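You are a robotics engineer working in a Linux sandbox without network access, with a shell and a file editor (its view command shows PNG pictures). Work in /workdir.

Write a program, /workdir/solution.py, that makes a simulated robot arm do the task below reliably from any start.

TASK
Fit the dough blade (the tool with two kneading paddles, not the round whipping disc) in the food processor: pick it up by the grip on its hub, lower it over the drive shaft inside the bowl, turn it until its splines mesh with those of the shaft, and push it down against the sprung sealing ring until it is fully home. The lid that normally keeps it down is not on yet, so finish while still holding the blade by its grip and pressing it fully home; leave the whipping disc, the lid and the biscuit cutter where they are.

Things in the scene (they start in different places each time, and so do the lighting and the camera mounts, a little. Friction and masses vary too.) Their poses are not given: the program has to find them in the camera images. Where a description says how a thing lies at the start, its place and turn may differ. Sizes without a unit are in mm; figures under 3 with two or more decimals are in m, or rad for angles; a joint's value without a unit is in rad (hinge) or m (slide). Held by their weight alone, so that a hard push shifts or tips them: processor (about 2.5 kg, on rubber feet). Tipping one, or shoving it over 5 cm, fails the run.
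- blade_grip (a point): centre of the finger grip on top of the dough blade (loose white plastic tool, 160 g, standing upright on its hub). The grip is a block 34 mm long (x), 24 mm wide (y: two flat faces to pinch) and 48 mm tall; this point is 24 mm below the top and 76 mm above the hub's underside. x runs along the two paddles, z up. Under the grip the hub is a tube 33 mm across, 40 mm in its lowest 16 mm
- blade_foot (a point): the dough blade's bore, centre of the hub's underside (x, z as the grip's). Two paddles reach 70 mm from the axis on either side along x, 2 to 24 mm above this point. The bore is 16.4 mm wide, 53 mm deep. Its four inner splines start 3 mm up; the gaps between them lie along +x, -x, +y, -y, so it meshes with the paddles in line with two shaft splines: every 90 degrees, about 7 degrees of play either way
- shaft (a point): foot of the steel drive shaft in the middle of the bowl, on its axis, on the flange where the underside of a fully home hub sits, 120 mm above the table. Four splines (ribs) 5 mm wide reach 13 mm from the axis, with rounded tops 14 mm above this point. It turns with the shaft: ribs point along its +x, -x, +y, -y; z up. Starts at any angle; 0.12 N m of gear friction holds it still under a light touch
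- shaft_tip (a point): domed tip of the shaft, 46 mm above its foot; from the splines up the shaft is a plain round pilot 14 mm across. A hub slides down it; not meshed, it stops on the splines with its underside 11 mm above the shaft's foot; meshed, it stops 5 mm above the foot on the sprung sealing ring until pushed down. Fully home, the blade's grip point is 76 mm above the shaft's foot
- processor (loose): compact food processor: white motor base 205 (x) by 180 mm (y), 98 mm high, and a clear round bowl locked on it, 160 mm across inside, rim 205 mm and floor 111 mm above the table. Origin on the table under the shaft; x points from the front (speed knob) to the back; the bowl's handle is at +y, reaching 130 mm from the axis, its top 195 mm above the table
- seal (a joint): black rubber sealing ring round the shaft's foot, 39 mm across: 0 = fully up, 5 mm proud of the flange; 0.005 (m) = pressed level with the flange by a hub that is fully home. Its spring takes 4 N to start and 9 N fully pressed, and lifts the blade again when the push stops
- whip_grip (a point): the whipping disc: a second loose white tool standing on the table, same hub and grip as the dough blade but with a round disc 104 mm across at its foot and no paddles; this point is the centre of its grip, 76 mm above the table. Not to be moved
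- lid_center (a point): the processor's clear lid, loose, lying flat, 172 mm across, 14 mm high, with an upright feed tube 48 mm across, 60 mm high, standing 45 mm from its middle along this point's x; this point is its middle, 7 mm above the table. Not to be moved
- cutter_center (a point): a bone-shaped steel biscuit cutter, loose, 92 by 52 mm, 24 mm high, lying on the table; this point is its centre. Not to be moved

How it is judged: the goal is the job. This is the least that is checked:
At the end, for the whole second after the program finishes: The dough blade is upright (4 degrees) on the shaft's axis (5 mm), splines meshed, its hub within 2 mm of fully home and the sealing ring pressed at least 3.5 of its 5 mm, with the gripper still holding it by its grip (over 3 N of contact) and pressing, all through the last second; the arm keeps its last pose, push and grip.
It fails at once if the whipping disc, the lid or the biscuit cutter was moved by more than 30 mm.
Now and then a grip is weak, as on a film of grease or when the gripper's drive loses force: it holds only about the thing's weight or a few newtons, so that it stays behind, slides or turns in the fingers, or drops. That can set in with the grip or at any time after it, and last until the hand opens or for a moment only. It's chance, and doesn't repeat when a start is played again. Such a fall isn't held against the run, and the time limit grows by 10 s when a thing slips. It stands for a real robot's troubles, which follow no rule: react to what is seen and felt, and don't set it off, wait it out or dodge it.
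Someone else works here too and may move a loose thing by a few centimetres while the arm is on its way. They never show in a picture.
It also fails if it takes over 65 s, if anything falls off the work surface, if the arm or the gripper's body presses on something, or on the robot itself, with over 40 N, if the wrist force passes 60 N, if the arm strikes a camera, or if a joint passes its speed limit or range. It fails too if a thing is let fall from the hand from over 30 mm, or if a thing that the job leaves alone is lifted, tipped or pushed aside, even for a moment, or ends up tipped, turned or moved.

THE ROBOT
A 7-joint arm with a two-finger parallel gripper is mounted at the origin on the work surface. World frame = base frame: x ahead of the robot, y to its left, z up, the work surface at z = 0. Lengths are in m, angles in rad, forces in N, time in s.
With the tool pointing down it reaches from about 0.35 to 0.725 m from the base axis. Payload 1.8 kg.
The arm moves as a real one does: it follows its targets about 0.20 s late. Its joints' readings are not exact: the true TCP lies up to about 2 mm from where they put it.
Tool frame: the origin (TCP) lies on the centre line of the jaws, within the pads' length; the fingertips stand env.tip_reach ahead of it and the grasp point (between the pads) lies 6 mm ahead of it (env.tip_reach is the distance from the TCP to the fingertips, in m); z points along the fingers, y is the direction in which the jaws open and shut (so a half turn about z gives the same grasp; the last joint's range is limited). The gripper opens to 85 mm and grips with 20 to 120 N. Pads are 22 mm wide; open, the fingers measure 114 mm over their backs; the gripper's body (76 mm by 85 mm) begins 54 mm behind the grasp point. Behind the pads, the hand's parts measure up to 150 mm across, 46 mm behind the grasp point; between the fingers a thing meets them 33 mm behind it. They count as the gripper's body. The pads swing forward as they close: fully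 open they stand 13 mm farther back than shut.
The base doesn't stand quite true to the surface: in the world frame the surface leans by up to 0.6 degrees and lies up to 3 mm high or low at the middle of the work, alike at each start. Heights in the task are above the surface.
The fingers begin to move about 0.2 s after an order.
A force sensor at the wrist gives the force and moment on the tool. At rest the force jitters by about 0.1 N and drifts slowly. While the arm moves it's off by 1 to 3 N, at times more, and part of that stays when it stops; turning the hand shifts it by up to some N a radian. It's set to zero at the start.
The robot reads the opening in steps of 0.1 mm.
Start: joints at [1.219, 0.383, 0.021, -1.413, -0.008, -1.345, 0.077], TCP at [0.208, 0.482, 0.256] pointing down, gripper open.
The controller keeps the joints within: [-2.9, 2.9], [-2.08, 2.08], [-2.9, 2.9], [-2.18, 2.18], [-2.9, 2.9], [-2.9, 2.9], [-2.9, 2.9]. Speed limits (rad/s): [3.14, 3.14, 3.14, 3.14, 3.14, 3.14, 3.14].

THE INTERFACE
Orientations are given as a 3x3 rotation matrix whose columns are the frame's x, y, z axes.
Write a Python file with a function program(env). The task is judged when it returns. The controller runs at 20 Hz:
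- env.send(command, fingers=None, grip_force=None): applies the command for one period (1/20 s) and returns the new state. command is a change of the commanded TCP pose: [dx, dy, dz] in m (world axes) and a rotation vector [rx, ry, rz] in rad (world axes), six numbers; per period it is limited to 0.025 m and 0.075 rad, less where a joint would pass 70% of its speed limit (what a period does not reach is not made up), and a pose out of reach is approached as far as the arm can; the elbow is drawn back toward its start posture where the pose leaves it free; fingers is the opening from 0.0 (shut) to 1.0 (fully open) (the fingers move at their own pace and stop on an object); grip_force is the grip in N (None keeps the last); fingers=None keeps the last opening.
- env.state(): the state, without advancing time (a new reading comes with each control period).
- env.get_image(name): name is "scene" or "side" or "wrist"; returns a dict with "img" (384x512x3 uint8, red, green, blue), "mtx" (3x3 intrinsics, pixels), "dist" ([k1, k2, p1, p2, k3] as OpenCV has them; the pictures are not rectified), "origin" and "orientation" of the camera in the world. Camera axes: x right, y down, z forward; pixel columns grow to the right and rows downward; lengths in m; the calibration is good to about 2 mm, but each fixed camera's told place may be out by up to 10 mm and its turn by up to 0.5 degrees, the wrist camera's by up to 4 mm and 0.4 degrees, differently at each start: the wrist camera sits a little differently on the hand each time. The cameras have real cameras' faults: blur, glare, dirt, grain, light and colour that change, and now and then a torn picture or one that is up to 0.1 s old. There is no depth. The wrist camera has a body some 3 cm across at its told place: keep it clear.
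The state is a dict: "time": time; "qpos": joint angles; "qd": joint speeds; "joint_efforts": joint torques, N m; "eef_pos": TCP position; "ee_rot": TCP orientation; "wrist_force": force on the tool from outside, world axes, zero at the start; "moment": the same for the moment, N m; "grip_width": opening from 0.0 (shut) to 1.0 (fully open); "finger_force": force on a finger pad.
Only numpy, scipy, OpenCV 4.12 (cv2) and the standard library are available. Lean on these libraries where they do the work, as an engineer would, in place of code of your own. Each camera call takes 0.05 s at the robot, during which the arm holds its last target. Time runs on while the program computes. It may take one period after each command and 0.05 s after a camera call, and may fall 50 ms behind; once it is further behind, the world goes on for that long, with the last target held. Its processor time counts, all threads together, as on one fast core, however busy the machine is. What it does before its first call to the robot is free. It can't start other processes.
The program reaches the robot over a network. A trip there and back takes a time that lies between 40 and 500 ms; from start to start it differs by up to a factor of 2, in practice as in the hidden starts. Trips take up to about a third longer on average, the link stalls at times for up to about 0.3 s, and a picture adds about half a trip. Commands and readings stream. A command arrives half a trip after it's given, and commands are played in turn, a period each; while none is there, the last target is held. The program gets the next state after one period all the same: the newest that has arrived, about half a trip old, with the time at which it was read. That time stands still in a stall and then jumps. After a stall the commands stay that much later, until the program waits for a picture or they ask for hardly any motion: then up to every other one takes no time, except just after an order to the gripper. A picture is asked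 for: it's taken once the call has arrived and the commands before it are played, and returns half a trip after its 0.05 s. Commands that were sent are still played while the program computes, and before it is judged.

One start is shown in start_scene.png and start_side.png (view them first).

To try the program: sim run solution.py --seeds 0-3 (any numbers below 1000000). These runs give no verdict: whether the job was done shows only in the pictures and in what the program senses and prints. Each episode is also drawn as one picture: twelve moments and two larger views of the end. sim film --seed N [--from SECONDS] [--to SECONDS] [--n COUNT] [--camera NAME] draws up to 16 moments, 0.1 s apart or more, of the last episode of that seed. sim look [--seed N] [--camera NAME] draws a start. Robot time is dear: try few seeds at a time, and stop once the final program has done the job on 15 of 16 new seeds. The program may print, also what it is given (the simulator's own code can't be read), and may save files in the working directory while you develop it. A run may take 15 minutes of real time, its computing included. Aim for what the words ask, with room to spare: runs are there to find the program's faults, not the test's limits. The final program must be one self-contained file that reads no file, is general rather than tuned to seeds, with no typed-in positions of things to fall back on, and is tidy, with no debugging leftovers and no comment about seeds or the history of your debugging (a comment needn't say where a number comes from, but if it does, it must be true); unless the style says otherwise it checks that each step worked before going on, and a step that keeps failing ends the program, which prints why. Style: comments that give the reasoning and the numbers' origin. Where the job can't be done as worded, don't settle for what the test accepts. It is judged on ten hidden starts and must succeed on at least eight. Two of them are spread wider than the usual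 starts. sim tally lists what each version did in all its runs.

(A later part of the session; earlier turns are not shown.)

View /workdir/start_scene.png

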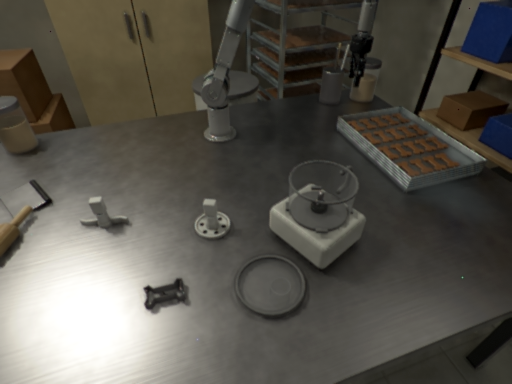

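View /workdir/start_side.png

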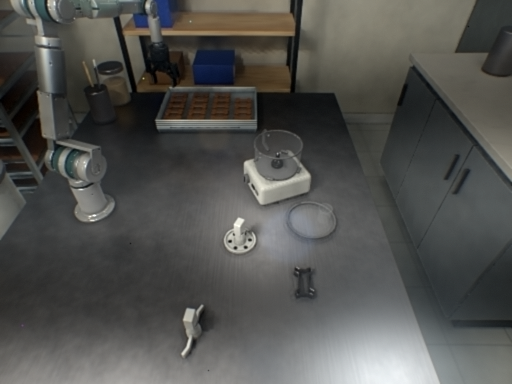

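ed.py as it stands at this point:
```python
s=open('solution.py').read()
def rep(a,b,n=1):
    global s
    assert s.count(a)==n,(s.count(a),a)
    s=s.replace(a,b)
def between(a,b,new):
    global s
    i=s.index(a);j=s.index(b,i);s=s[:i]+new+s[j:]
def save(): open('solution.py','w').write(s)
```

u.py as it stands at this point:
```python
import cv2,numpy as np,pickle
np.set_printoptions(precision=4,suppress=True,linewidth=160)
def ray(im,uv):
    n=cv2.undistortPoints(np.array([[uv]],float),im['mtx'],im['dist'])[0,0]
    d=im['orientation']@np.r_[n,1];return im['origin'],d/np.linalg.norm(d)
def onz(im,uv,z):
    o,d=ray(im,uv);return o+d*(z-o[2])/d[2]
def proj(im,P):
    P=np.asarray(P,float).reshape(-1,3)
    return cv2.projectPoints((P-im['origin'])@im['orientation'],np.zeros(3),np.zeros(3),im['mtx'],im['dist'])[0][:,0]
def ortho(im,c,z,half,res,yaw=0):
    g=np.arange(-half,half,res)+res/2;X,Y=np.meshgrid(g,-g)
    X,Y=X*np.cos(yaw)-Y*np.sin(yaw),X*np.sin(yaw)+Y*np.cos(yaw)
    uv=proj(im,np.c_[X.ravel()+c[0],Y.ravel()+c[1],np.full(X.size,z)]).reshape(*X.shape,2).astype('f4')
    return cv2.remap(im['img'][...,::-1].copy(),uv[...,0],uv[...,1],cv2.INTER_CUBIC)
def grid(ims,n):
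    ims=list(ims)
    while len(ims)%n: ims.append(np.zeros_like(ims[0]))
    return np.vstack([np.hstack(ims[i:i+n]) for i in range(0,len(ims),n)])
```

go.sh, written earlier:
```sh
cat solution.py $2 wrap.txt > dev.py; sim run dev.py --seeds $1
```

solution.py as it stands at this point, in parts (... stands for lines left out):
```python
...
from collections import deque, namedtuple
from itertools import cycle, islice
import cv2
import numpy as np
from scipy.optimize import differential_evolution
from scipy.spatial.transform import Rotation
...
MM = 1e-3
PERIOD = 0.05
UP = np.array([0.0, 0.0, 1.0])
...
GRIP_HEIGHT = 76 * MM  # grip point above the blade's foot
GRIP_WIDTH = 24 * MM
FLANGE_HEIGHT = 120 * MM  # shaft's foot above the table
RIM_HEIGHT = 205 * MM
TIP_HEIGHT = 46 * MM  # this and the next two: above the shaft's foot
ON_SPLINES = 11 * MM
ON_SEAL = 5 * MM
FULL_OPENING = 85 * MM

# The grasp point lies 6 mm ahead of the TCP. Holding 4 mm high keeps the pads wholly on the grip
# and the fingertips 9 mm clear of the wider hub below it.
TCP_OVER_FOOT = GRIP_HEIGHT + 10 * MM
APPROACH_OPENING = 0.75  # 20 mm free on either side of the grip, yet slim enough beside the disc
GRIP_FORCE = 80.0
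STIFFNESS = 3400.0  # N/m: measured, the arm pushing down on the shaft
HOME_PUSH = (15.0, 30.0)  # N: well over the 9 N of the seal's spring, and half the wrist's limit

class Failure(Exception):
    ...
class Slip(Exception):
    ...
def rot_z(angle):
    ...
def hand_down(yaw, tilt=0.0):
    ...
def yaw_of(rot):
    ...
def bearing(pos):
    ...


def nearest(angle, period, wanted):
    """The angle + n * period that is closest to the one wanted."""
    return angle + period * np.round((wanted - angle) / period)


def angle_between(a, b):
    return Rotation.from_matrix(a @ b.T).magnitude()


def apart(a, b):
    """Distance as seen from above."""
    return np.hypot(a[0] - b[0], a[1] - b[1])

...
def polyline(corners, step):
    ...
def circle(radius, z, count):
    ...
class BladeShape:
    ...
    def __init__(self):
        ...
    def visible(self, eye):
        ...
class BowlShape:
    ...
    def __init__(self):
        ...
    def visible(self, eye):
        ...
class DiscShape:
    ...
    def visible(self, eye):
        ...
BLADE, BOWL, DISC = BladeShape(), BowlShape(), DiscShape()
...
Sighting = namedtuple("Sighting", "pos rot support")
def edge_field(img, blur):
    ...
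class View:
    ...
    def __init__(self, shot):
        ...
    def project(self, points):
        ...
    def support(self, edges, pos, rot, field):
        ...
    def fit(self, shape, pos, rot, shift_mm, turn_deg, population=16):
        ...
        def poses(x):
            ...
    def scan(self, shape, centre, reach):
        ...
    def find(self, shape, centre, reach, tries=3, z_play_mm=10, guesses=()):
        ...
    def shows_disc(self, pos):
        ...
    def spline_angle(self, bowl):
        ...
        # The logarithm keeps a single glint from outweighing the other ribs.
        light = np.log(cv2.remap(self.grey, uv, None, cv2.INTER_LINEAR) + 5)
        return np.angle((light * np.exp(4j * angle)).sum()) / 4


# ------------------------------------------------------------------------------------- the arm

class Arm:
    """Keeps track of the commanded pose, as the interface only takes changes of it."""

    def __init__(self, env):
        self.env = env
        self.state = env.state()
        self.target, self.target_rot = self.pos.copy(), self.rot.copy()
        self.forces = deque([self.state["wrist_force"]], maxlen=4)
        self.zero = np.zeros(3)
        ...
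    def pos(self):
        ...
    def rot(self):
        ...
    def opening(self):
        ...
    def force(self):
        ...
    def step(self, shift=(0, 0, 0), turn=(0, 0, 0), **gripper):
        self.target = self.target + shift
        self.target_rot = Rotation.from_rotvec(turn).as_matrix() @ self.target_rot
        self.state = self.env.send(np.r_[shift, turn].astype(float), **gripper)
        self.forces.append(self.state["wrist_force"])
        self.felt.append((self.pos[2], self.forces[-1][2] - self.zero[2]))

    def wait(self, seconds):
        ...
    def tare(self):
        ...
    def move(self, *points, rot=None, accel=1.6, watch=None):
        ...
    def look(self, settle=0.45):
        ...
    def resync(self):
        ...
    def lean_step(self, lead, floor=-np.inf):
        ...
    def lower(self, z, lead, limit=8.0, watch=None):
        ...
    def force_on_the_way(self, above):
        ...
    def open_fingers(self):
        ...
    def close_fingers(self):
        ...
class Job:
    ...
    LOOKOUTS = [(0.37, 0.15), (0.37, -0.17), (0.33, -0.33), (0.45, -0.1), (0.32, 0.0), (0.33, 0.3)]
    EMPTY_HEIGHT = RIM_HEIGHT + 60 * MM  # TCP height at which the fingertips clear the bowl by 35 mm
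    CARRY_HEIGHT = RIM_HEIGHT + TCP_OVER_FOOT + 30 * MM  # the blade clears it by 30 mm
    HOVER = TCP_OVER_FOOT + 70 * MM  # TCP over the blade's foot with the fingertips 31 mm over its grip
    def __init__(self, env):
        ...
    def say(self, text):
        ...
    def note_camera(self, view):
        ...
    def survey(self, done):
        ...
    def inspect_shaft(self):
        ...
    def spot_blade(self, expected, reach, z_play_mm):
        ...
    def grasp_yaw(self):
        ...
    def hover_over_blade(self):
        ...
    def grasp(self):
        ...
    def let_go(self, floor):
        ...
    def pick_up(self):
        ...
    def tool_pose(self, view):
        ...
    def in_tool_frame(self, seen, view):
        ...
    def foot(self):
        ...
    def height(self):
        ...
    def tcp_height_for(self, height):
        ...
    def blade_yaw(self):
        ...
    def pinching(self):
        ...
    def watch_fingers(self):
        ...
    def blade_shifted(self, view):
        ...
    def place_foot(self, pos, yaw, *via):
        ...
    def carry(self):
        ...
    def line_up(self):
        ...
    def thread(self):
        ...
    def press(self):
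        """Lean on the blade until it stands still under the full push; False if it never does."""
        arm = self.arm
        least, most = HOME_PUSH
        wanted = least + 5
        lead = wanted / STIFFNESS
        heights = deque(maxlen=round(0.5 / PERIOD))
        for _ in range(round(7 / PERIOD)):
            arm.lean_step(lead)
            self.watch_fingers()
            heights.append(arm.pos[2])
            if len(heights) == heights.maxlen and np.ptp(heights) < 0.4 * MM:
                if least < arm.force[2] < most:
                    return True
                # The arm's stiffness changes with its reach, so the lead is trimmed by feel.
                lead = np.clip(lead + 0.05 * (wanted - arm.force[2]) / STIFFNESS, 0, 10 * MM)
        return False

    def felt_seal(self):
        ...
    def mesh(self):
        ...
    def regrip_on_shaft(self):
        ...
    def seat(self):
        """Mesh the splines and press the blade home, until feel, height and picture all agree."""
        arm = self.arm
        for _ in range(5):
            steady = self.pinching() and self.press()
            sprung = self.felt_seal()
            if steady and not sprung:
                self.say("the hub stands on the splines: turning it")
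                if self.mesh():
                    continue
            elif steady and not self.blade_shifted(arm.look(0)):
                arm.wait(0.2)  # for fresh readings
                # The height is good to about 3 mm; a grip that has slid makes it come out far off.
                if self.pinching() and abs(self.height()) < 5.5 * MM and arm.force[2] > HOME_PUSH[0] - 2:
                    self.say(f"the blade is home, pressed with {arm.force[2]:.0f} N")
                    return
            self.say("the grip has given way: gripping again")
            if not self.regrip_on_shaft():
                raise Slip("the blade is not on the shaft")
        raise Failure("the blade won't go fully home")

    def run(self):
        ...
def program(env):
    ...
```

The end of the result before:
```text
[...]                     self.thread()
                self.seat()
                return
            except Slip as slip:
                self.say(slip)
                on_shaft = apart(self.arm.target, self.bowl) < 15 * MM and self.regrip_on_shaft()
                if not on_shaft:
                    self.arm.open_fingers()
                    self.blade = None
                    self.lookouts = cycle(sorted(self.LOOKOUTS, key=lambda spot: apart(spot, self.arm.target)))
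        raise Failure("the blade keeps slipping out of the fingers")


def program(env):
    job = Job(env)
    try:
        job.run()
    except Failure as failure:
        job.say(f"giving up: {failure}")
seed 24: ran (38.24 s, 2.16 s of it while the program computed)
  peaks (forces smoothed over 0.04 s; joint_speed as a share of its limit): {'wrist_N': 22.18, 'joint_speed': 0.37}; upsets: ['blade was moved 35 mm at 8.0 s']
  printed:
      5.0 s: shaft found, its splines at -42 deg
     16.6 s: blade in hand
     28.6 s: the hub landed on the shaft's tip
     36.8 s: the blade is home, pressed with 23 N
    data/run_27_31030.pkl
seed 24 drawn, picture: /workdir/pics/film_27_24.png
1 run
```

```bash
cd /workdir; cat > e8.py <<'E'
from ed import *
rep("""Holding 4 mm high keeps the pads wholly on the grip
# and the fingertips 9 mm clear of the wider hub below it.""","""Holding 4 mm above the grip's centre keeps the
# fingertips 9 mm clear of the wider hub below it.""")
between("        for _ in range(5):\n            steady","            self.say(\"the grip has given way",'''        # The height is good to about 3 mm; a grip that has slid makes it come out farther off.
        tolerance = 5.5 * MM
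        for _ in range(5):
            firm = self.pinching() and self.press() and self.pinching() and self.height() > -tolerance
            if firm and not self.felt_seal():
                self.say("the hub stands on the splines: turning it")
                if self.mesh():
                    continue
            elif firm and not self.blade_shifted(arm.look(0)):
                arm.wait(0.2)  # for fresh readings
                if self.pinching() and abs(self.height()) < tolerance and arm.force[2] > HOME_PUSH[0] - 2:
                    self.say(f"the blade is home, pressed with {arm.force[2]:.0f} N")
                    return
''')
rep("the grip has given way: gripping again","the grip seems to have given way: gripping again")
save()
E
python3 e8.py; sed -n 328,490p solution.py; sim run solution.py --seeds 100-107
```

```text

    def move(self, *points, rot=None, accel=1.6, watch=None):
        """Go smoothly through the points, rounding the corners, and turn to rot on the longest leg."""
        legs = np.diff([self.target, *points], axis=0)
        lengths = np.linalg.norm(legs, axis=1)
        turn = np.zeros(3) if rot is None else Rotation.from_matrix(rot @ self.target_rot.T).as_rotvec()
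        # A minimum-jerk leg peaks at 1.875 L/T and 5.77 L/T^2. Peaks of 0.45 m/s and 1.2 rad/s
        # stay under the controller's limits, beyond which it would drop part of a command.
        times = np.maximum(np.maximum(1.875 * lengths / 0.45, np.sqrt(5.77 * lengths / accel)), 0.2)
        longest = lengths.argmax()
        times[longest] = max(times[longest], 1.875 * np.linalg.norm(turn) / 1.2)
        starts = np.r_[0, np.cumsum(times[:-1] - 0.4 * np.minimum(times[:-1], times[1:]))]
        clock = np.arange(0, starts[-1] + times[-1] + PERIOD, PERIOD)
        u = np.clip((clock[:, None] - starts) / times, 0, 1)
        for share in np.diff(u ** 3 * (10 - 15 * u + 6 * u * u), axis=0):
            self.step(share @ legs, share[longest] * turn)
            if watch:
                watch()

    def look(self, settle=0.45):
        """Take a wrist picture once the arm, 0.2 s behind its target, has come to rest."""
        self.wait(settle)
        shot = self.env.get_image("wrist")
        self.state = self.env.state()
        return View(shot)

    def resync(self):
        """Correct the tracked target by the measured pose. The arm must be at rest and free.

        The arm doesn't start exactly at its target, and drops commands it can't follow. At rest it
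        also sticks or sways by a few mm, so small differences are averaged instead of believed.
        """
        if np.linalg.norm(self.pos - self.target) > 8 * MM or angle_between(self.rot, self.target_rot) > 0.03:
            self.wait(0.4)
            self.rests = 0
        self.rests += 1
        turn = Rotation.from_matrix(self.rot @ self.target_rot.T).as_rotvec()
        self.target = self.target + (self.pos - self.target) / self.rests
        self.target_rot = Rotation.from_rotvec(turn / self.rests).as_matrix() @ self.target_rot

    def lean_step(self, lead, floor=-np.inf):
        """One period of going down with the target held at most lead below the measured height.

        Readings come up to most of a second late, too late to stop on contact. But the arm is a
        spring, so whatever it meets feels no more than STIFFNESS * lead however late they are.
        Sideways it yields, slowly enough not to swing with that delay, so a hub follows the shaft.
        """
        down = np.clip(max(self.pos[2] - lead, floor) - self.target[2], -2 * MM, 1 * MM)
        side = self.force[:2]
        give = (side - np.clip(side, -1.5, 1.5)) * 0.015 * MM
        self.step(np.r_[np.clip(give, -0.2 * MM, 0.2 * MM), down])

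    def lower(self, z, lead, limit=8.0, watch=None):
        """Go down to height z; False if something pushes back with the limit (N) before that."""
        for _ in range(round(10 / PERIOD)):
            if self.force[2] > limit:
                return False
            if self.pos[2] < z + 2.5 * MM:
                return True
            self.lean_step(lead, floor=z)
            if watch:
                watch()
        return False

    def force_on_the_way(self, above):
        """The upward force felt when last coming down through a height `above` the present one."""
        z, force = np.array(self.felt).T
        higher = np.flatnonzero(z > self.pos[2] + above)
        if not len(higher):
            return 0.0
        pair = [higher[-1] + 1, higher[-1]]
        return np.interp(self.pos[2] + above, z[pair], force[pair])

    def open_fingers(self):
        self.step(fingers=APPROACH_OPENING)
        for _ in range(round(2 / PERIOD)):
            if abs(self.state["grip_width"] - APPROACH_OPENING) < 0.1:
                return
            self.step()
        raise Failure("the fingers don't open")

    def close_fingers(self):
        """Close until the fingers have stopped, on something or on each other."""
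        self.step(fingers=0.0, grip_force=GRIP_FORCE)
        for _ in range(round(2.5 / PERIOD)):
            if self.state["finger_force"] > 2 or self.opening < 2 * MM:
                break
            self.step()
        self.wait(0.15)


# ------------------------------------------------------------------------------------- the job

class Job:
    # Places of the TCP from which the tilted camera overlooks the arm's reach. The first two cover
    # it; the others show what fingers or glare may have hidden.
    LOOKOUTS = [(0.37, 0.15), (0.37, -0.17), (0.33, -0.33), (0.45, -0.1), (0.32, 0.0), (0.33, 0.3)]
    EMPTY_HEIGHT = RIM_HEIGHT + 60 * MM  # TCP height at which the fingertips clear the bowl by 35 mm
    CARRY_HEIGHT = RIM_HEIGHT + TCP_OVER_FOOT + 30 * MM  # the blade clears it by 30 mm
    HOVER = TCP_OVER_FOOT + 70 * MM  # TCP over the blade's foot with the fingertips 31 mm over its grip

    def __init__(self, env):
        self.arm = Arm(env)
        self.lookouts = cycle(self.LOOKOUTS)
        self.bowl = None  # the point of the table under the shaft
        self.splines = 0.0
        self.blade = None  # last sighting of the blade standing free
        self.held = None  # sighting of the gripped blade in the tool's frame
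        self.camera_pos = self.camera_rot = None  # the wrist camera in the tool's frame

    def say(self, text):
        print(f"{self.arm.state['time']:5.1f} s: {text}")

    # --- finding things

    def note_camera(self, view):
        """Take the camera's place on the hand from a picture made with the arm at rest."""
        self.camera_pos = (view.origin - self.arm.pos) @ self.arm.rot
        self.camera_rot = self.arm.rot.T @ view.rot

    def survey(self, done):
        """Go round the lookouts, noting bowl and blade, until done() is true."""
        arm = self.arm
        if done():
            return
        for spot in islice(self.lookouts, len(self.LOOKOUTS)):
            if arm.target[2] < self.EMPTY_HEIGHT - 25 * MM:
                arm.move(np.r_[arm.target[:2], self.EMPTY_HEIGHT])
            arm.move(np.r_[spot, 0.40], rot=hand_down(0, tilt=0.35))
            view = arm.look()
            arm.resync()
            self.note_camera(view)
            centre, reach = np.array([0.53, spot[1], 0]), (0.26, 0.42)
            if self.bowl is None:
                seen = view.find(BOWL, centre, reach)
                self.bowl = seen and seen.pos
            if self.blade is None:
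                seen = view.find(BLADE, centre, reach, tries=6)
                # The processor's own edges can mimic the blade, which can't be standing there.
                if seen and (self.bowl is None or apart(seen.pos, self.bowl) > 0.17):
                    self.blade = seen
            if done():
                return
        raise Failure(f"can't find the {'processor' if self.bowl is None else 'blade standing upright'}")

    def inspect_shaft(self):
        """Put the camera plumb over the shaft, where the pilot hides none of the ribs, and read them."""
        arm = self.arm
        for _ in range(4):
            self.survey(lambda: self.bowl is not None)
            rot = hand_down(bearing(self.bowl))
            arm.move(np.r_[(self.bowl - rot @ self.camera_pos)[:2], self.EMPTY_HEIGHT], rot=rot)
            view = arm.look()
            arm.resync()
            seen = view.find(BOWL, self.bowl, 0.08, tries=2)
            self.bowl = seen and seen.pos
            if seen and apart(seen.pos, view.origin) < 20 * MM:
                self.splines = view.spline_angle(self.bowl)
                self.say(f"shaft found, its splines at {np.degrees(self.splines):.0f} deg")
                return
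        raise Failure("can't get a clear look at the shaft")

    def spot_blade(self, expected, reach, z_play_mm):
seed 100: ran (24.77 s, 1.68 s of it while the program computed)
  peaks (forces smoothed over 0.04 s; joint_speed as a share of its limit): {'wrist_N': 20.96, 'joint_speed': 0.47}
  printed:
      5.2 s: shaft found, its splines at -25 deg
     13.0 s: blade in hand
     23.3 s: the blade is home, pressed with 22 N
seed 101: ran (28.49 s, 1.66 s of it while the program computed)
  peaks (forces smoothed over 0.04 s; joint_speed as a share of its limit): {'wrist_N': 18.71, 'joint_speed': 0.47}
  printed:
      5.0 s: shaft found, its splines at -36 deg
     14.5 s: blade in hand
     27.1 s: the blade is home, pressed with 19 N
seed 102: ran (30.39 s, 2.5 s of it while the program computed)
  peaks (forces smoothed over 0.04 s; joint_speed as a share of its limit): {'wrist_N': 17.83, 'joint_speed': 0.4}; upsets: ['blade was moved 26 mm at 9.9 s']
  printed:
      5.3 s: shaft found, its splines at -10 deg
     17.4 s: blade in hand
     29.0 s: the blade is home, pressed with 19 N
seed 103: ran (27.94 s, 2.41 s of it while the program computed)
  peaks (forces smoothed over 0.04 s; joint_speed as a share of its limit): {'wrist_N': 26.55, 'joint_speed': 0.44}; upsets: ['blade was moved 18 mm at 9.3 s']
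  printed:
      4.9 s: shaft found, its splines at -25 deg
     16.4 s: blade in hand
     26.6 s: the blade is home, pressed with 27 N
seed 104: ran (26.75 s, 1.64 s of it while the program computed)
  peaks (forces smoothed over 0.04 s; joint_speed as a share of its limit): {'wrist_N': 18.17, 'joint_speed': 0.41}
  printed:
      4.9 s: shaft found, its splines at 2 deg
     14.1 s: blade in hand
     25.3 s: the blade is home, pressed with 19 N
seed 105: stopped at 24.20 s: the arm or the gripper's body pressed on something with over 40 N (arm upper2 on blade_c24) (24.2 s, 1.89 s of it while the program computed)
  peaks (forces smoothed over 0.04 s; joint_speed as a share of its limit): {'wrist_N': 40.84, 'joint_speed': 0.7}; upsets: ['blade was moved 29 mm at 12.2 s']
  printed:
      5.0 s: shaft found, its splines at -19 deg
     19.6 s: blade in hand
seed 106: ran (25.67 s, 1.5 s of it while the program computed)
  peaks (forces smoothed over 0.04 s; joint_speed as a share of its limit): {'wrist_N': 22.65, 'joint_speed': 0.49}
  printed:
      5.1 s: shaft found, its splines at -35 deg
     13.1 s: blade in hand
     24.2 s: the blade is home, pressed with 23 N
seed 107: ran (26.37 s, 2.08 s of it while the program computed)
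  peaks (forces smoothed over 0.04 s; joint_speed as a share of its limit): {'wrist_N': 25.27, 'joint_speed': 0.47}
  printed:
      4.7 s: shaft found, its splines at -19 deg
     14.7 s: blade in hand
     25.0 s: the blade is home, pressed with 25 N
seed 100 drawn, picture: /workdir/pics/film_35_100.png
seed 101 drawn, picture: /workdir/pics/film_35_101.png
seed 102 drawn, picture: /workdir/pics/film_35_102.png
seed 103 drawn, picture: /workdir/pics/film_35_103.png
seed 104 drawn, picture: /workdir/pics/film_35_104.png
seed 105 drawn, picture: /workdir/pics/film_35_105.png
seed 106 drawn, picture: /workdir/pics/film_35_106.png
seed 107 drawn, picture: /workdir/pics/film_35_107.png
8 run
```

View /workdir/pics/film_35_105.png

```bash
cd /workdir; sim film --seed 105 --from 19 --to 24.2 --n 12 --camera side
```

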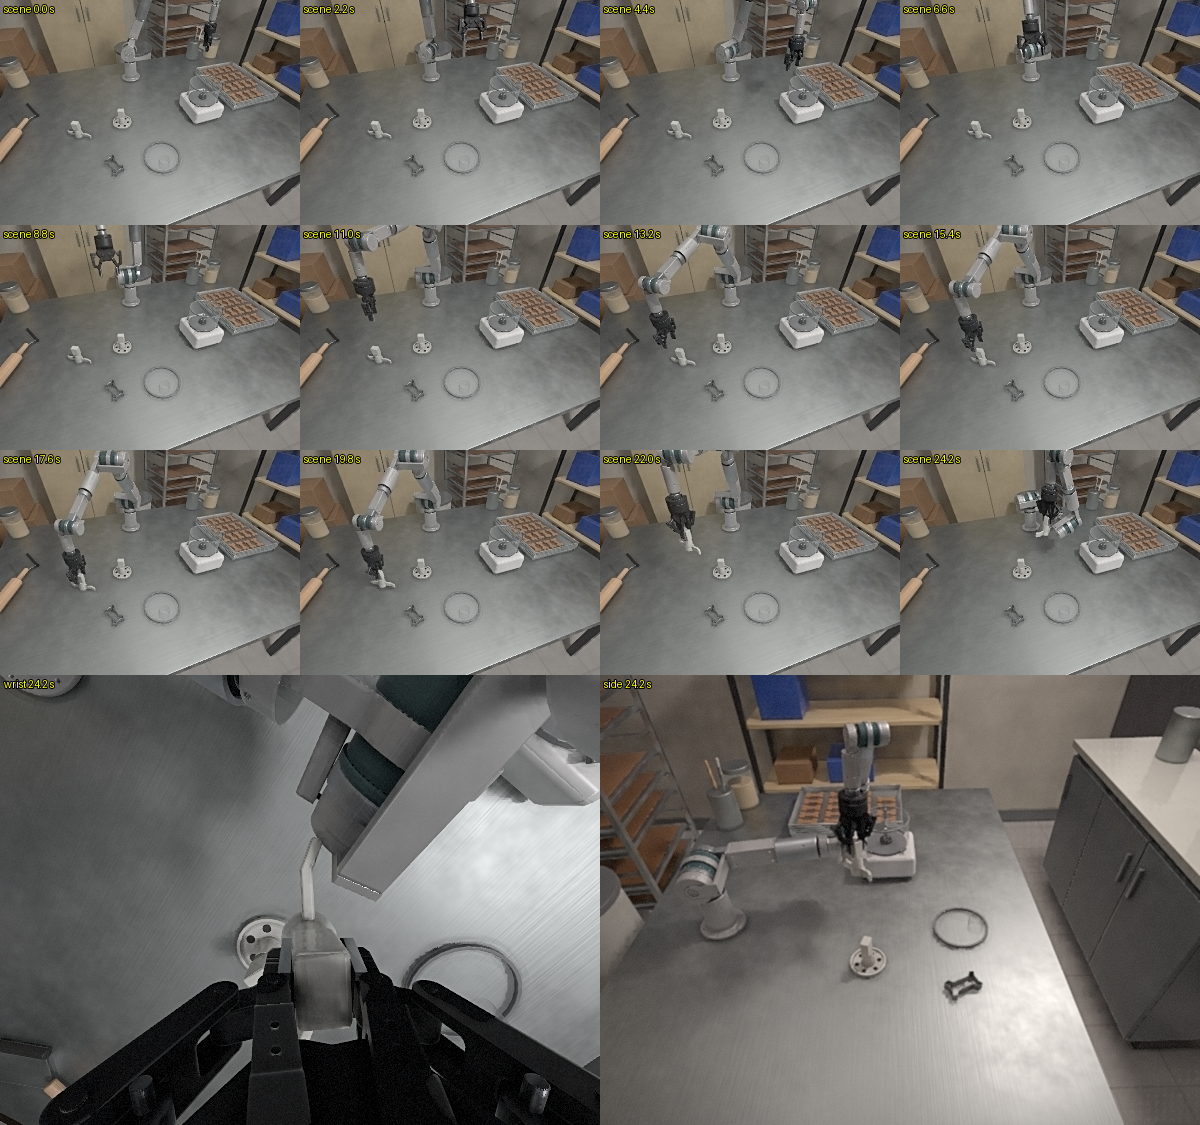

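```text
picture: /workdir/pics/part_0_105.png
```

View /workdir/pics/part_0_105.png

```bash
cd /workdir; python3 -c "
from u import *
import glob
for f in sorted(glob.glob('data/run_*')):
    sh,log=pickle.load(open(f,'rb'));q=np.array([l[2]['qpos'] for l in log]);g=[s for n,i,s in sh if s['eef_pos'][2]<.1]
    if g:print(f,g[0]['eef_pos'][:2].round(2),g[0]['qpos'].round(2),'q3 range',q[:,2].min().round(2),q[:,2].max().round(2),'end',log[-1][2]['eef_pos'][:2].round(2),q[-1].round(2))
sh,log=pickle.load(open('data/run_12_11521.pkl','rb'))
for l in log[:430:8]:print('%.1f'%l[2]['time'],l[2]['eef_pos'].round(2),l[2]['qpos'].round(2))
"
```

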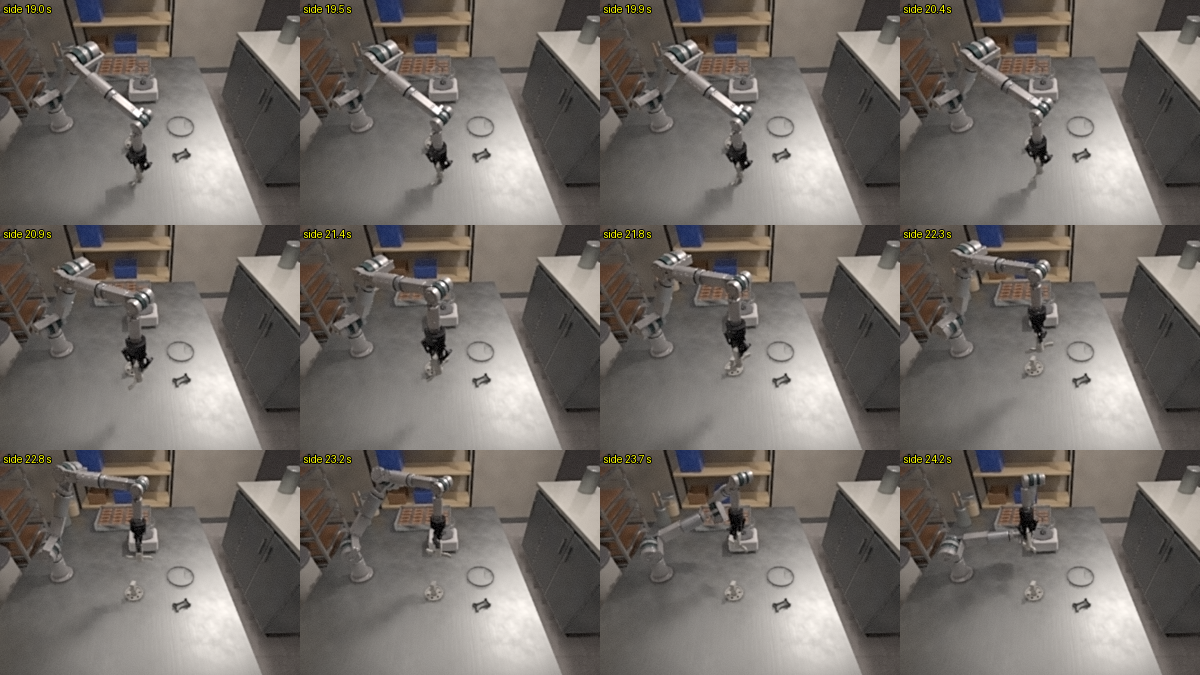

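```text
data/run_10_18772.pkl [ 0.45 -0.24] [-0.37  0.54 -0.05 -1.69  0.03 -0.92 -0.09] q3 range -0.35 0.36 end [0.67 0.13] [ 0.19  0.78  0.14 -0.88 -0.11 -1.49 -0.31]
data/run_10_9191.pkl [ 0.46 -0.32] [-0.53  0.63 -0.02 -1.53  0.02 -0.98  1.49] q3 range -0.34 0.43 end [0.63 0.09] [ 0.14  0.66  0.12 -1.1  -0.08 -1.37  0.28]
data/run_11_18938.pkl [ 0.48 -0.04] [ 0.04  0.48 -0.05 -1.8   0.03 -0.86  0.36] q3 range -0.44 0.35 end [0.57 0.25] [ 0.42  0.64  0.11 -1.15 -0.08 -1.36 -0.69]
data/run_11_9190.pkl [ 0.51 -0.18] [-0.25  0.59 -0.02 -1.61  0.01 -0.95 -0.15] q3 range -0.31 0.2 end [0.52 0.28] [ 0.53  0.55  0.04 -1.31 -0.03 -1.29  0.87]
data/run_12_11521.pkl [ 0.61 -0.32] [-0.45  0.88  0.06 -1.02 -0.05 -1.24  0.16] q3 range -0.42 0.32 end [0.45 0.16] [ 0.41  0.32  0.01 -1.65 -0.01 -1.16 -0.37]
data/run_13_11405.pkl [ 0.57 -0.21] [-0.29  0.71 -0.   -1.39  0.   -1.04 -1.24] q3 range -0.5 0.13 end [0.44 0.16] [ 0.45  0.3  -0.02 -1.69  0.   -1.15 -0.23]
data/run_13_21055.pkl [ 0.42 -0.07] [ 0.01  0.4  -0.12 -1.94  0.06 -0.81 -0.74] q3 range -0.33 0.14 end [0.44 0.17] [ 0.46  0.31 -0.01 -1.67 -0.   -1.16 -0.49]
data/run_23_26596.pkl [ 0.52 -0.24] [-0.37  0.65  0.   -1.49 -0.   -1.01 -1.19] q3 range -0.3 0.21 end [0.51 0.27] [ 0.57  0.53 -0.01 -1.33 -0.   -1.28  0.22]
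data/run_24_27543.pkl [ 0.54 -0.15] [-0.18  0.61 -0.03 -1.55  0.02 -0.98  1.03] q3 range -0.3 0.38 end [0.65 0.14] [ 0.21  0.72  0.12 -0.99 -0.09 -1.44 -0.07]
data/run_25_28526.pkl [ 0.58 -0.13] [-0.17  0.68  0.02 -1.43 -0.02 -1.03 -1.02] q3 range -0.3 0.06 end [0.55 0.19] [ 0.37  0.53  0.05 -1.32 -0.03 -1.29  0.56]
data/run_26_29616.pkl [ 0.58 -0.29] [-0.44  0.78  0.06 -1.21 -0.05 -1.15 -0.89] q3 range -0.36 0.94 end [0.67 0.24] [ 0.32  0.86  0.24 -0.71 -0.18 -1.57 -0.56]
data/run_27_31030.pkl [ 0.49 -0.27] [-0.43  0.63 -0.02 -1.53  0.01 -0.98  1.38] q3 range -0.39 0.45 end [0.49 0.29] [ 0.58  0.5   0.03 -1.39 -0.02 -1.25 -0.21]
data/run_6_16450.pkl [ 0.43 -0.07] [ 0.04  0.41 -0.14 -1.92  0.08 -0.81  0.51] q3 range -0.39 0.29 end [0.47 0.29] [ 0.6   0.47  0.04 -1.44 -0.03 -1.23 -0.14]
data/run_6_7001.pkl [ 0.44 -0.07] [ 0.02  0.44 -0.11 -1.89  0.07 -0.81 -0.09] q3 range -0.31 0.2 end [0.53 0.21] [ 0.41  0.52  0.04 -1.36 -0.03 -1.26 -0.14]
data/run_7_16452.pkl [ 0.56 -0.38] [-0.58  0.86  0.08 -1.08 -0.06 -1.21 -0.74] q3 range -0.43 0.15 end [0.57 0.09] [ 0.19  0.53  0.05 -1.33 -0.03 -1.28  0.13]
data/run_7_7000.pkl [ 0.46 -0.18] [-0.23  0.54 -0.09 -1.74  0.06 -0.87  1.23] q3 range -0.42 0.43 end [0.54 0.31] [ 0.54  0.62  0.08 -1.19 -0.06 -1.33  0.13]
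data/run_8_16448.pkl [ 0.55 -0.27] [-0.41  0.71  0.04 -1.36 -0.03 -1.07 -1.29] q3 range -0.48 0.24 end [0.52 0.25] [ 0.48  0.52  0.05 -1.34 -0.03 -1.28 -0.63]
data/run_8_9193.pkl [ 0.55 -0.13] [-0.15  0.62 -0.03 -1.53  0.02 -0.99  0.77] q3 range -0.34 0.31 end [0.49 0.15] [ 0.35  0.38  0.03 -1.56 -0.02 -1.19 -0.47]
data/run_9_18935.pkl [ 0.54 -0.13] [-0.17  0.6  -0.   -1.57 -0.   -0.97 -1.33] q3 range -0.31 0.04 end [0.55 0.2 ] [ 0.38  0.53  0.04 -1.32 -0.03 -1.29  0.32]
data/run_9_9189.pkl [ 0.53 -0.27] [-0.41  0.68 -0.   -1.43  0.   -1.03 -0.22] q3 range -0.46 0.38 end [0.56 0.24] [ 0.41  0.6   0.1  -1.21 -0.06 -1.33 -0.64]
0.0 [0.2  0.48 0.25] [ 1.22  0.39  0.03 -1.42  0.   -1.34  0.08]
0.4 [0.21 0.48 0.26] [ 1.22  0.38  0.02 -1.42 -0.   -1.34  0.09]
0.8 [0.24 0.42 0.29] [ 1.21  0.25 -0.07 -1.53 -0.03 -1.31  0.21]
1.2 [0.3  0.29 0.34] [ 1.15  0.04 -0.21 -1.64 -0.14 -1.31  0.48]
1.6 [0.36 0.17 0.39] [ 1.03 -0.08 -0.3  -1.65 -0.24 -1.33  0.66]
2.0 [0.37 0.15 0.4 ] [ 0.95 -0.09 -0.29 -1.63 -0.26 -1.33  0.69]
3.0 [0.37 0.15 0.41] [ 0.91 -0.1  -0.25 -1.64 -0.25 -1.32  0.68]
3.4 [0.38 0.14 0.33] [ 0.81  0.03 -0.3  -1.67 -0.07 -1.29  0.31]
3.8 [0.38 0.13 0.27] [ 0.69  0.16 -0.3  -1.69  0.04 -1.29  0.03]
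4.4 [0.38 0.13 0.26] [ 0.65  0.16 -0.27 -1.7   0.04 -1.29  0.03]
4.8 [0.38 0.14 0.33] [ 0.73  0.   -0.22 -1.7  -0.08 -1.29  0.36]
5.2 [0.37 0.15 0.39] [ 0.77 -0.11 -0.14 -1.67 -0.22 -1.31  0.66]
6.2 [0.37 0.15 0.4 ] [ 0.75 -0.12 -0.12 -1.67 -0.23 -1.31  0.66]
6.6 [0.35 0.08 0.4 ] [ 0.7  -0.22 -0.2  -1.73 -0.22 -1.32  0.52]
7.0 [0.33 0.   0.4 ] [ 0.61 -0.31 -0.28 -1.77 -0.2  -1.33  0.34]
7.8 [ 0.33 -0.    0.4 ] [ 0.53 -0.31 -0.24 -1.78 -0.18 -1.32  0.31]
8.2 [ 0.34 -0.01  0.39] [ 0.47 -0.26 -0.25 -1.76 -0.15 -1.31  0.25]
8.7 [ 0.41 -0.09  0.36] [ 0.28  0.03 -0.41 -1.59  0.02 -1.28  0.02]
9.0 [ 0.52 -0.21  0.31] [-0.09  0.46 -0.38 -1.21  0.19 -1.39 -0.07]
9.4 [ 0.6  -0.3   0.27] [-0.32  0.78 -0.25 -0.75  0.17 -1.6   0.04]
9.8 [ 0.62 -0.32  0.21] [-0.37  0.87 -0.18 -0.74  0.14 -1.54  0.08]
10.2 [ 0.62 -0.32  0.16] [-0.37  0.88 -0.15 -0.86  0.12 -1.41  0.09]
10.9 [ 0.61 -0.32  0.16] [-0.38  0.87 -0.11 -0.88  0.08 -1.4   0.11]
11.3 [ 0.61 -0.32  0.14] [-0.39  0.87 -0.08 -0.92  0.06 -1.36  0.11]
11.8 [ 0.61 -0.32  0.13] [-0.4   0.87 -0.05 -0.94  0.04 -1.33  0.12]
12.2 [ 0.61 -0.32  0.12] [-0.41  0.87 -0.03 -0.96  0.02 -1.31  0.12]
12.5 [ 0.61 -0.32  0.11] [-0.42  0.87 -0.01 -0.98  0.   -1.29  0.13]
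12.9 [ 0.61 -0.32  0.1 ] [-0.43  0.88  0.01 -0.99 -0.01 -1.27  0.14]
13.3 [ 0.61 -0.32  0.09] [-0.43  0.88  0.02 -1.01 -0.02 -1.25  0.14]
13.7 [ 0.61 -0.32  0.09] [-0.44  0.89  0.04 -1.02 -0.03 -1.24  0.15]
14.1 [ 0.61 -0.32  0.09] [-0.44  0.89  0.05 -1.02 -0.04 -1.24  0.16]
14.8 [ 0.61 -0.32  0.09] [-0.45  0.88  0.06 -1.03 -0.05 -1.24  0.16]
15.2 [ 0.61 -0.32  0.1 ] [-0.45  0.87  0.07 -1.01 -0.05 -1.26  0.16]
15.9 [ 0.61 -0.32  0.1 ] [-0.46  0.87  0.07 -1.01 -0.06 -1.27  0.17]
16.3 [ 0.61 -0.32  0.16] [-0.46  0.83  0.09 -0.93 -0.07 -1.39  0.17]
16.7 [ 0.61 -0.32  0.28] [-0.47  0.81  0.14 -0.63 -0.11 -1.7   0.17]
17.1 [ 0.6  -0.27  0.32] [-0.43  0.71  0.16 -0.7  -0.1  -1.74  0.1 ]
17.5 [ 0.56 -0.14  0.33] [-0.29  0.46  0.17 -1.1  -0.08 -1.58 -0.07]
17.9 [0.5  0.03 0.32] [-0.06  0.27  0.25 -1.38 -0.06 -1.49 -0.23]
18.3 [0.46 0.13 0.32] [ 0.11  0.22  0.31 -1.45 -0.07 -1.47 -0.3 ]
18.7 [0.45 0.16 0.32] [ 0.18  0.22  0.3  -1.46 -0.07 -1.47 -0.32]
19.4 [0.45 0.16 0.32] [ 0.22  0.23  0.25 -1.45 -0.06 -1.47 -0.33]
19.8 [0.45 0.16 0.29] [ 0.25  0.24  0.21 -1.51 -0.05 -1.39 -0.33]
20.2 [0.45 0.16 0.26] [ 0.28  0.26  0.18 -1.57 -0.05 -1.31 -0.33]
20.9 [0.45 0.16 0.26] [ 0.3   0.26  0.15 -1.57 -0.04 -1.31 -0.34]
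21.3 [0.45 0.16 0.26] [ 0.32  0.27  0.13 -1.57 -0.04 -1.31 -0.34]
21.7 [0.45 0.16 0.25] [ 0.33  0.27  0.11 -1.58 -0.03 -1.29 -0.35]
22.1 [0.45 0.16 0.25] [ 0.35  0.28  0.09 -1.59 -0.03 -1.27 -0.35]
22.5 [0.45 0.16 0.24] [ 0.36  0.29  0.07 -1.6  -0.02 -1.26 -0.36]
22.9 [0.45 0.16 0.23] [ 0.37  0.29  0.06 -1.61 -0.02 -1.25 -0.36]
23.3 [0.45 0.16 0.22] [ 0.38  0.3   0.05 -1.62 -0.02 -1.22 -0.36]
23.7 [0.45 0.16 0.21] [ 0.39  0.31  0.04 -1.64 -0.01 -1.19 -0.37]
24.1 [0.45 0.16 0.21] [ 0.39  0.32  0.03 -1.64 -0.01 -1.18 -0.37]
24.5 [0.45 0.16 0.2 ] [ 0.4   0.32  0.02 -1.65 -0.01 -1.17 -0.37]
```

```bash
cd /workdir; cat > k.py <<'E'
from u import *
import glob
from scipy.optimize import least_squares
L=[l[2] for f in sorted(glob.glob('data/run_*')) for l in pickle.load(open(f,'rb'))[1][::7]]
P=np.array([s['eef_pos'] for s in L]);Z=np.array([s['ee_rot'][:,2] for s in L]);q=np.array([s['qpos'] for s in L])
def res(x):
    h,w,a,b=x;return np.linalg.norm(P-Z*w-[0,0,h],axis=1)-np.sqrt(a*a+b*b+2*a*b*np.cos(q[:,3]))
r=least_squares(res,[.3,.3,.42,.38]);print(r.x,abs(r.fun).max());h,w,a,b=r.x
for q4 in (0,.2,.3,.4,.5,.6):
    D=np.sqrt(a*a+b*b+2*a*b*np.cos(q4));print(q4,'%.4f'%D,[(z,round(np.sqrt(D*D-(z+w-h)**2),3)) for z in (.086,.156,.265,.30,.321)])
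sh,log=pickle.load(open('data/run_26_29616.pkl','rb'))
for l in log:
    if l[2]['qpos'][3]>-.6 and int(l[2]['time']*20)%4==0:print('%.1f'%l[2]['time'],l[2]['eef_pos'].round(3),l[2]['qpos'].round(2))
E
python3 k.py
```

```text
[0.1998 0.2746 0.4073 0.4073] 0.028280824116777237
0 0.8146 [(0.086, np.float64(0.799)), (0.156, np.float64(0.781)), (0.265, np.float64(0.74)), (0.3, np.float64(0.723)), (0.321, np.float64(0.712))]
0.2 0.8105 [(0.086, np.float64(0.794)), (0.156, np.float64(0.777)), (0.265, np.float64(0.736)), (0.3, np.float64(0.719)), (0.321, np.float64(0.707))]
0.3 0.8055 [(0.086, np.float64(0.789)), (0.156, np.float64(0.772)), (0.265, np.float64(0.73)), (0.3, np.float64(0.713)), (0.321, np.float64(0.702))]
0.4 0.7984 [(0.086, np.float64(0.782)), (0.156, np.float64(0.764)), (0.265, np.float64(0.722)), (0.3, np.float64(0.705)), (0.321, np.float64(0.693))]
0.5 0.7893 [(0.086, np.float64(0.773)), (0.156, np.float64(0.755)), (0.265, np.float64(0.712)), (0.3, np.float64(0.695)), (0.321, np.float64(0.683))]
0.6 0.7782 [(0.086, np.float64(0.761)), (0.156, np.float64(0.743)), (0.265, np.float64(0.7)), (0.3, np.float64(0.682)), (0.321, np.float64(0.67))]
31.8 [0.655 0.16  0.325] [ 0.2   0.76  0.29 -0.6  -0.2  -1.8  -0.59]
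32.0 [0.665 0.211 0.326] [ 0.29  0.87  0.34 -0.37 -0.27 -1.92 -0.59]
32.2 [0.668 0.238 0.324] [ 0.32  0.94  0.58 -0.2  -0.52 -2.02 -0.59]
32.4 [0.669 0.244 0.323] [ 0.3   0.95  0.83 -0.19 -0.74 -2.05 -0.58]
32.6 [0.672 0.239 0.32 ] [ 0.27  0.95  0.91 -0.22 -0.81 -2.05 -0.56]
33.2 [0.671 0.239 0.32 ] [ 0.26  0.94  0.94 -0.24 -0.83 -2.05 -0.56]
33.4 [0.672 0.241 0.316] [ 0.25  0.93  0.9  -0.29 -0.77 -2.02 -0.54]
33.6 [0.672 0.244 0.297] [ 0.2   0.88  0.82 -0.47 -0.64 -1.9  -0.48]
33.8 [0.672 0.24  0.273] [ 0.17  0.86  0.75 -0.59 -0.56 -1.81 -0.46]
34.8 [0.672 0.238 0.267] [ 0.21  0.85  0.6  -0.6  -0.46 -1.77 -0.49]
35.0 [0.671 0.241 0.268] [ 0.23  0.85  0.58 -0.59 -0.44 -1.77 -0.5 ]
35.2 [0.672 0.241 0.265] [ 0.24  0.86  0.54 -0.59 -0.41 -1.76 -0.5 ]
35.4 [0.672 0.24  0.261] [ 0.24  0.86  0.51 -0.59 -0.39 -1.75 -0.51]
```

```bash
cd /workdir; cat > k.py <<'E'
from u import *
import glob
from scipy.spatial.transform import Rotation as Ro
L=[l[2] for f in sorted(glob.glob('data/run_*')) for l in pickle.load(open(f,'rb'))[1][::7]]
P=np.array([s['eef_pos'] for s in L]);Z=np.array([s['ee_rot'][:,2] for s in L]);q=np.array([s['qpos'] for s in L])
import itertools
best=None
for sg in itertools.product((1,-1),repeat=3):
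    R=Ro.identity(len(q));Rs=[R.as_matrix()]
    for i,(ax,s) in enumerate(zip('zyzyzyz',(1,sg[0],1,sg[1],1,sg[2],1))):
        R=R*Ro.from_euler(ax,s*q[:,i]);Rs.append(R.as_matrix())
    e=abs(Rs[-1][:,:,2]-Z).max()
    if best is None or e<best[0]:best=(e,sg,Rs)
e,sg,Rs=best;print(e,sg)
cols=[Rs[0][:,:,2],Rs[1][:,:,0],Rs[3][:,:,2],Rs[3][:,:,0],Rs[5][:,:,2],Rs[5][:,:,0],Rs[7][:,:,2]]
A=np.stack([c.ravel() for c in cols],1);x=np.linalg.lstsq(A,P.ravel(),rcond=None)[0];print(x,abs(A@x-P.ravel()).max())
E
python3 k.py
```

```text
7.422719123378885e-16 (1, -1, -1)
[ 0.2392 -0.027   0.4946 -0.0055  0.3765  0.0182  0.34  ] 0.06225293921812869
```

```bash
cd /workdir; cat >> k.py <<'E'
names=[(0,2)]+[(i,j) for i in range(1,8) for j in ((0,1) if i%2 else (0,2))]+[(7,2)]
A=np.stack([Rs[i][:,:,j].ravel() for i,j in names],1);x=np.linalg.lstsq(A,P.ravel(),rcond=1e-6)[0];print({n:round(float(v),4) for n,v in zip(names,x)},abs(A@x-P.ravel()).max())
E
python3 k.py
```

```text
7.422719123378885e-16 (1, -1, -1)
[ 0.2392 -0.027   0.4946 -0.0055  0.3765  0.0182  0.34  ] 0.06225293921812869
{(0, 2): 0.2136, (1, 0): -0.0, (1, 1): 0.0607, (2, 0): -0.0, (2, 2): 0.4412, (3, 0): 0.0, (3, 1): -0.0576, (4, 0): 0.0, (4, 2): 0.3666, (5, 0): -0.0, (5, 1): -0.0397, (6, 0): 0.0, (6, 2): 0.142, (7, 0): 0.0, (7, 1): -0.0, (7, 2): 0.142} 1.0547118733938987e-15
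```

```bash
cd /workdir; cat > e9.py <<'E'
from ed import *
rep('''class Arm:
    """Keeps track of the commanded pose, as the interface only takes changes of it."""
''','''def within_reach(pos, rot):
    """The tool's pose, leant if need be so that the elbow stays bent.

    Far out and high up an upright hand would pull the elbow straight, and from there it can fold
    the wrong way, down among the things. Leaning the hand by a few degrees draws the wrist in. It
    leans about the place of a held blade's foot, which so keeps its course.
    """
    # Fitted to joint readings: the shoulder is 0.214 m up, the wrist 0.284 m behind the TCP, and the
    # links between them measure 0.441 and 0.367 m. At 0.78 m the elbow is still bent by 0.5 rad.
    span = pos - 0.284 * rot[:, 2] - 0.214 * UP
    excess = np.linalg.norm(span) - 0.78
    if excess <= 0:
        return pos, rot
    outward = rot_z(bearing(span))[:, 0]
    gain = (0.284 + TCP_OVER_FOOT) * (span @ outward) / np.linalg.norm(span)  # m of span per rad of lean
    lean = Rotation.from_rotvec(np.cross(outward, UP) * excess / gain).as_matrix()
    return pos + TCP_OVER_FOOT * (rot - lean @ rot)[:, 2], lean @ rot


class Arm:
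    """Keeps track of the commanded pose, as the interface only takes changes of it."""
''')
between("        self.target = self.target + shift\n","        self.forces.append",'''        """Shift and turn the target for one period."""
        old_pos, old_rot = within_reach(self.target, self.target_rot)
        self.target = self.target + shift
        self.target_rot = Rotation.from_rotvec(turn).as_matrix() @ self.target_rot
        pos, rot = within_reach(self.target, self.target_rot)
        self.state = self.env.send(np.r_[pos - old_pos, turn_between(old_rot, rot)], **gripper)
''')
rep('''def angle_between(a, b):
    return Rotation.from_matrix(a @ b.T).magnitude()
''','''def turn_between(start, end):
    """The rotation vector, in world axes, that takes one orientation to another."""
    return Rotation.from_matrix(end @ start.T).as_rotvec()


def angle_between(a, b):
    return np.linalg.norm(turn_between(a, b))
''')
rep("Rotation.from_matrix(rot @ self.target_rot.T).as_rotvec()\n        # A min","turn_between(self.target_rot, rot)\n        # A min")
between("        if np.linalg.norm(self.pos - self.target) > 8","    def lean_step",'''        pos, rot = within_reach(self.target, self.target_rot)
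        if np.linalg.norm(self.pos - pos) > 8 * MM or angle_between(self.rot, rot) > 0.03:
            self.wait(0.4)
            self.rests = 0
        self.rests += 1
        self.target = self.target + (self.pos - pos) / self.rests
        self.target_rot = Rotation.from_rotvec(turn_between(rot, self.rot) / self.rests).as_matrix() @ self.target_rot

''')
import ed
ed.s=ed.s.replace("lean_step","feel_step").replace("Lean on the blade until","Push on the blade until")
save()
E
python3 e9.py; sh go.sh 105; sh go.sh 23; python3 -c "
from u import *
import glob,os
for f in sorted(glob.glob('data/run_*'),key=os.path.getmtime)[-2:]:
    sh,log=pickle.load(open(f,'rb'));q=np.array([l[2]['qpos'] for l in log]);print(f,'q4 max',q[:,3].max(),'q3',q[:,2].min(),q[:,2].max(),'rmax',max(np.hypot(*l[2]['eef_pos'][:2]) for l in log),'end tilt',np.degrees(np.arccos(-log[-1][2]['ee_rot'][2,2])),log[-1][2]['wrist_force'])
"
```

```text
seed 105: stopped at 24.12 s: the arm or the gripper's body pressed on something with over 40 N (arm forearm on blade_c24) (24.12 s, 1.85 s of it while the program computed)
  peaks (forces smoothed over 0.04 s; joint_speed as a share of its limit): {'wrist_N': 38.78, 'joint_speed': 1.07}; upsets: ['blade was moved 29 mm at 12.2 s']
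  printed:
      5.0 s: shaft found, its splines at -19 deg
     19.5 s: blade in hand
    data/run_28_8928.pkl
seed 105 drawn, picture: /workdir/pics/film_36_105.png
1 run
seed 23: ran (30.02 s, 2.52 s of it while the program computed)
  peaks (forces smoothed over 0.04 s; joint_speed as a share of its limit): {'wrist_N': 14.68, 'joint_speed': 0.37}; upsets: ['blade was moved 27 mm at 9.8 s']
  printed:
      5.1 s: shaft found, its splines at -31 deg
     18.1 s: blade in hand
     28.6 s: the blade is home, pressed with 16 N
    data/run_29_9731.pkl
seed 23 drawn, picture: /workdir/pics/film_37_23.png
1 run
data/run_28_8928.pkl q4 max -0.8093063113478847 q3 -2.661944700287204 0.11486629626477535 rmax 0.6511649046053022 end tilt 2.9816660739495253 [ -9.4826 -43.0318  -7.7312]
data/run_29_9731.pkl q4 max -0.5878678846126039 q3 -0.36420015142125023 0.2857893883589 rmax 0.7173061376852101 end tilt 0.5279783991655317 [-1.7439  0.7384 14.616 ]
```

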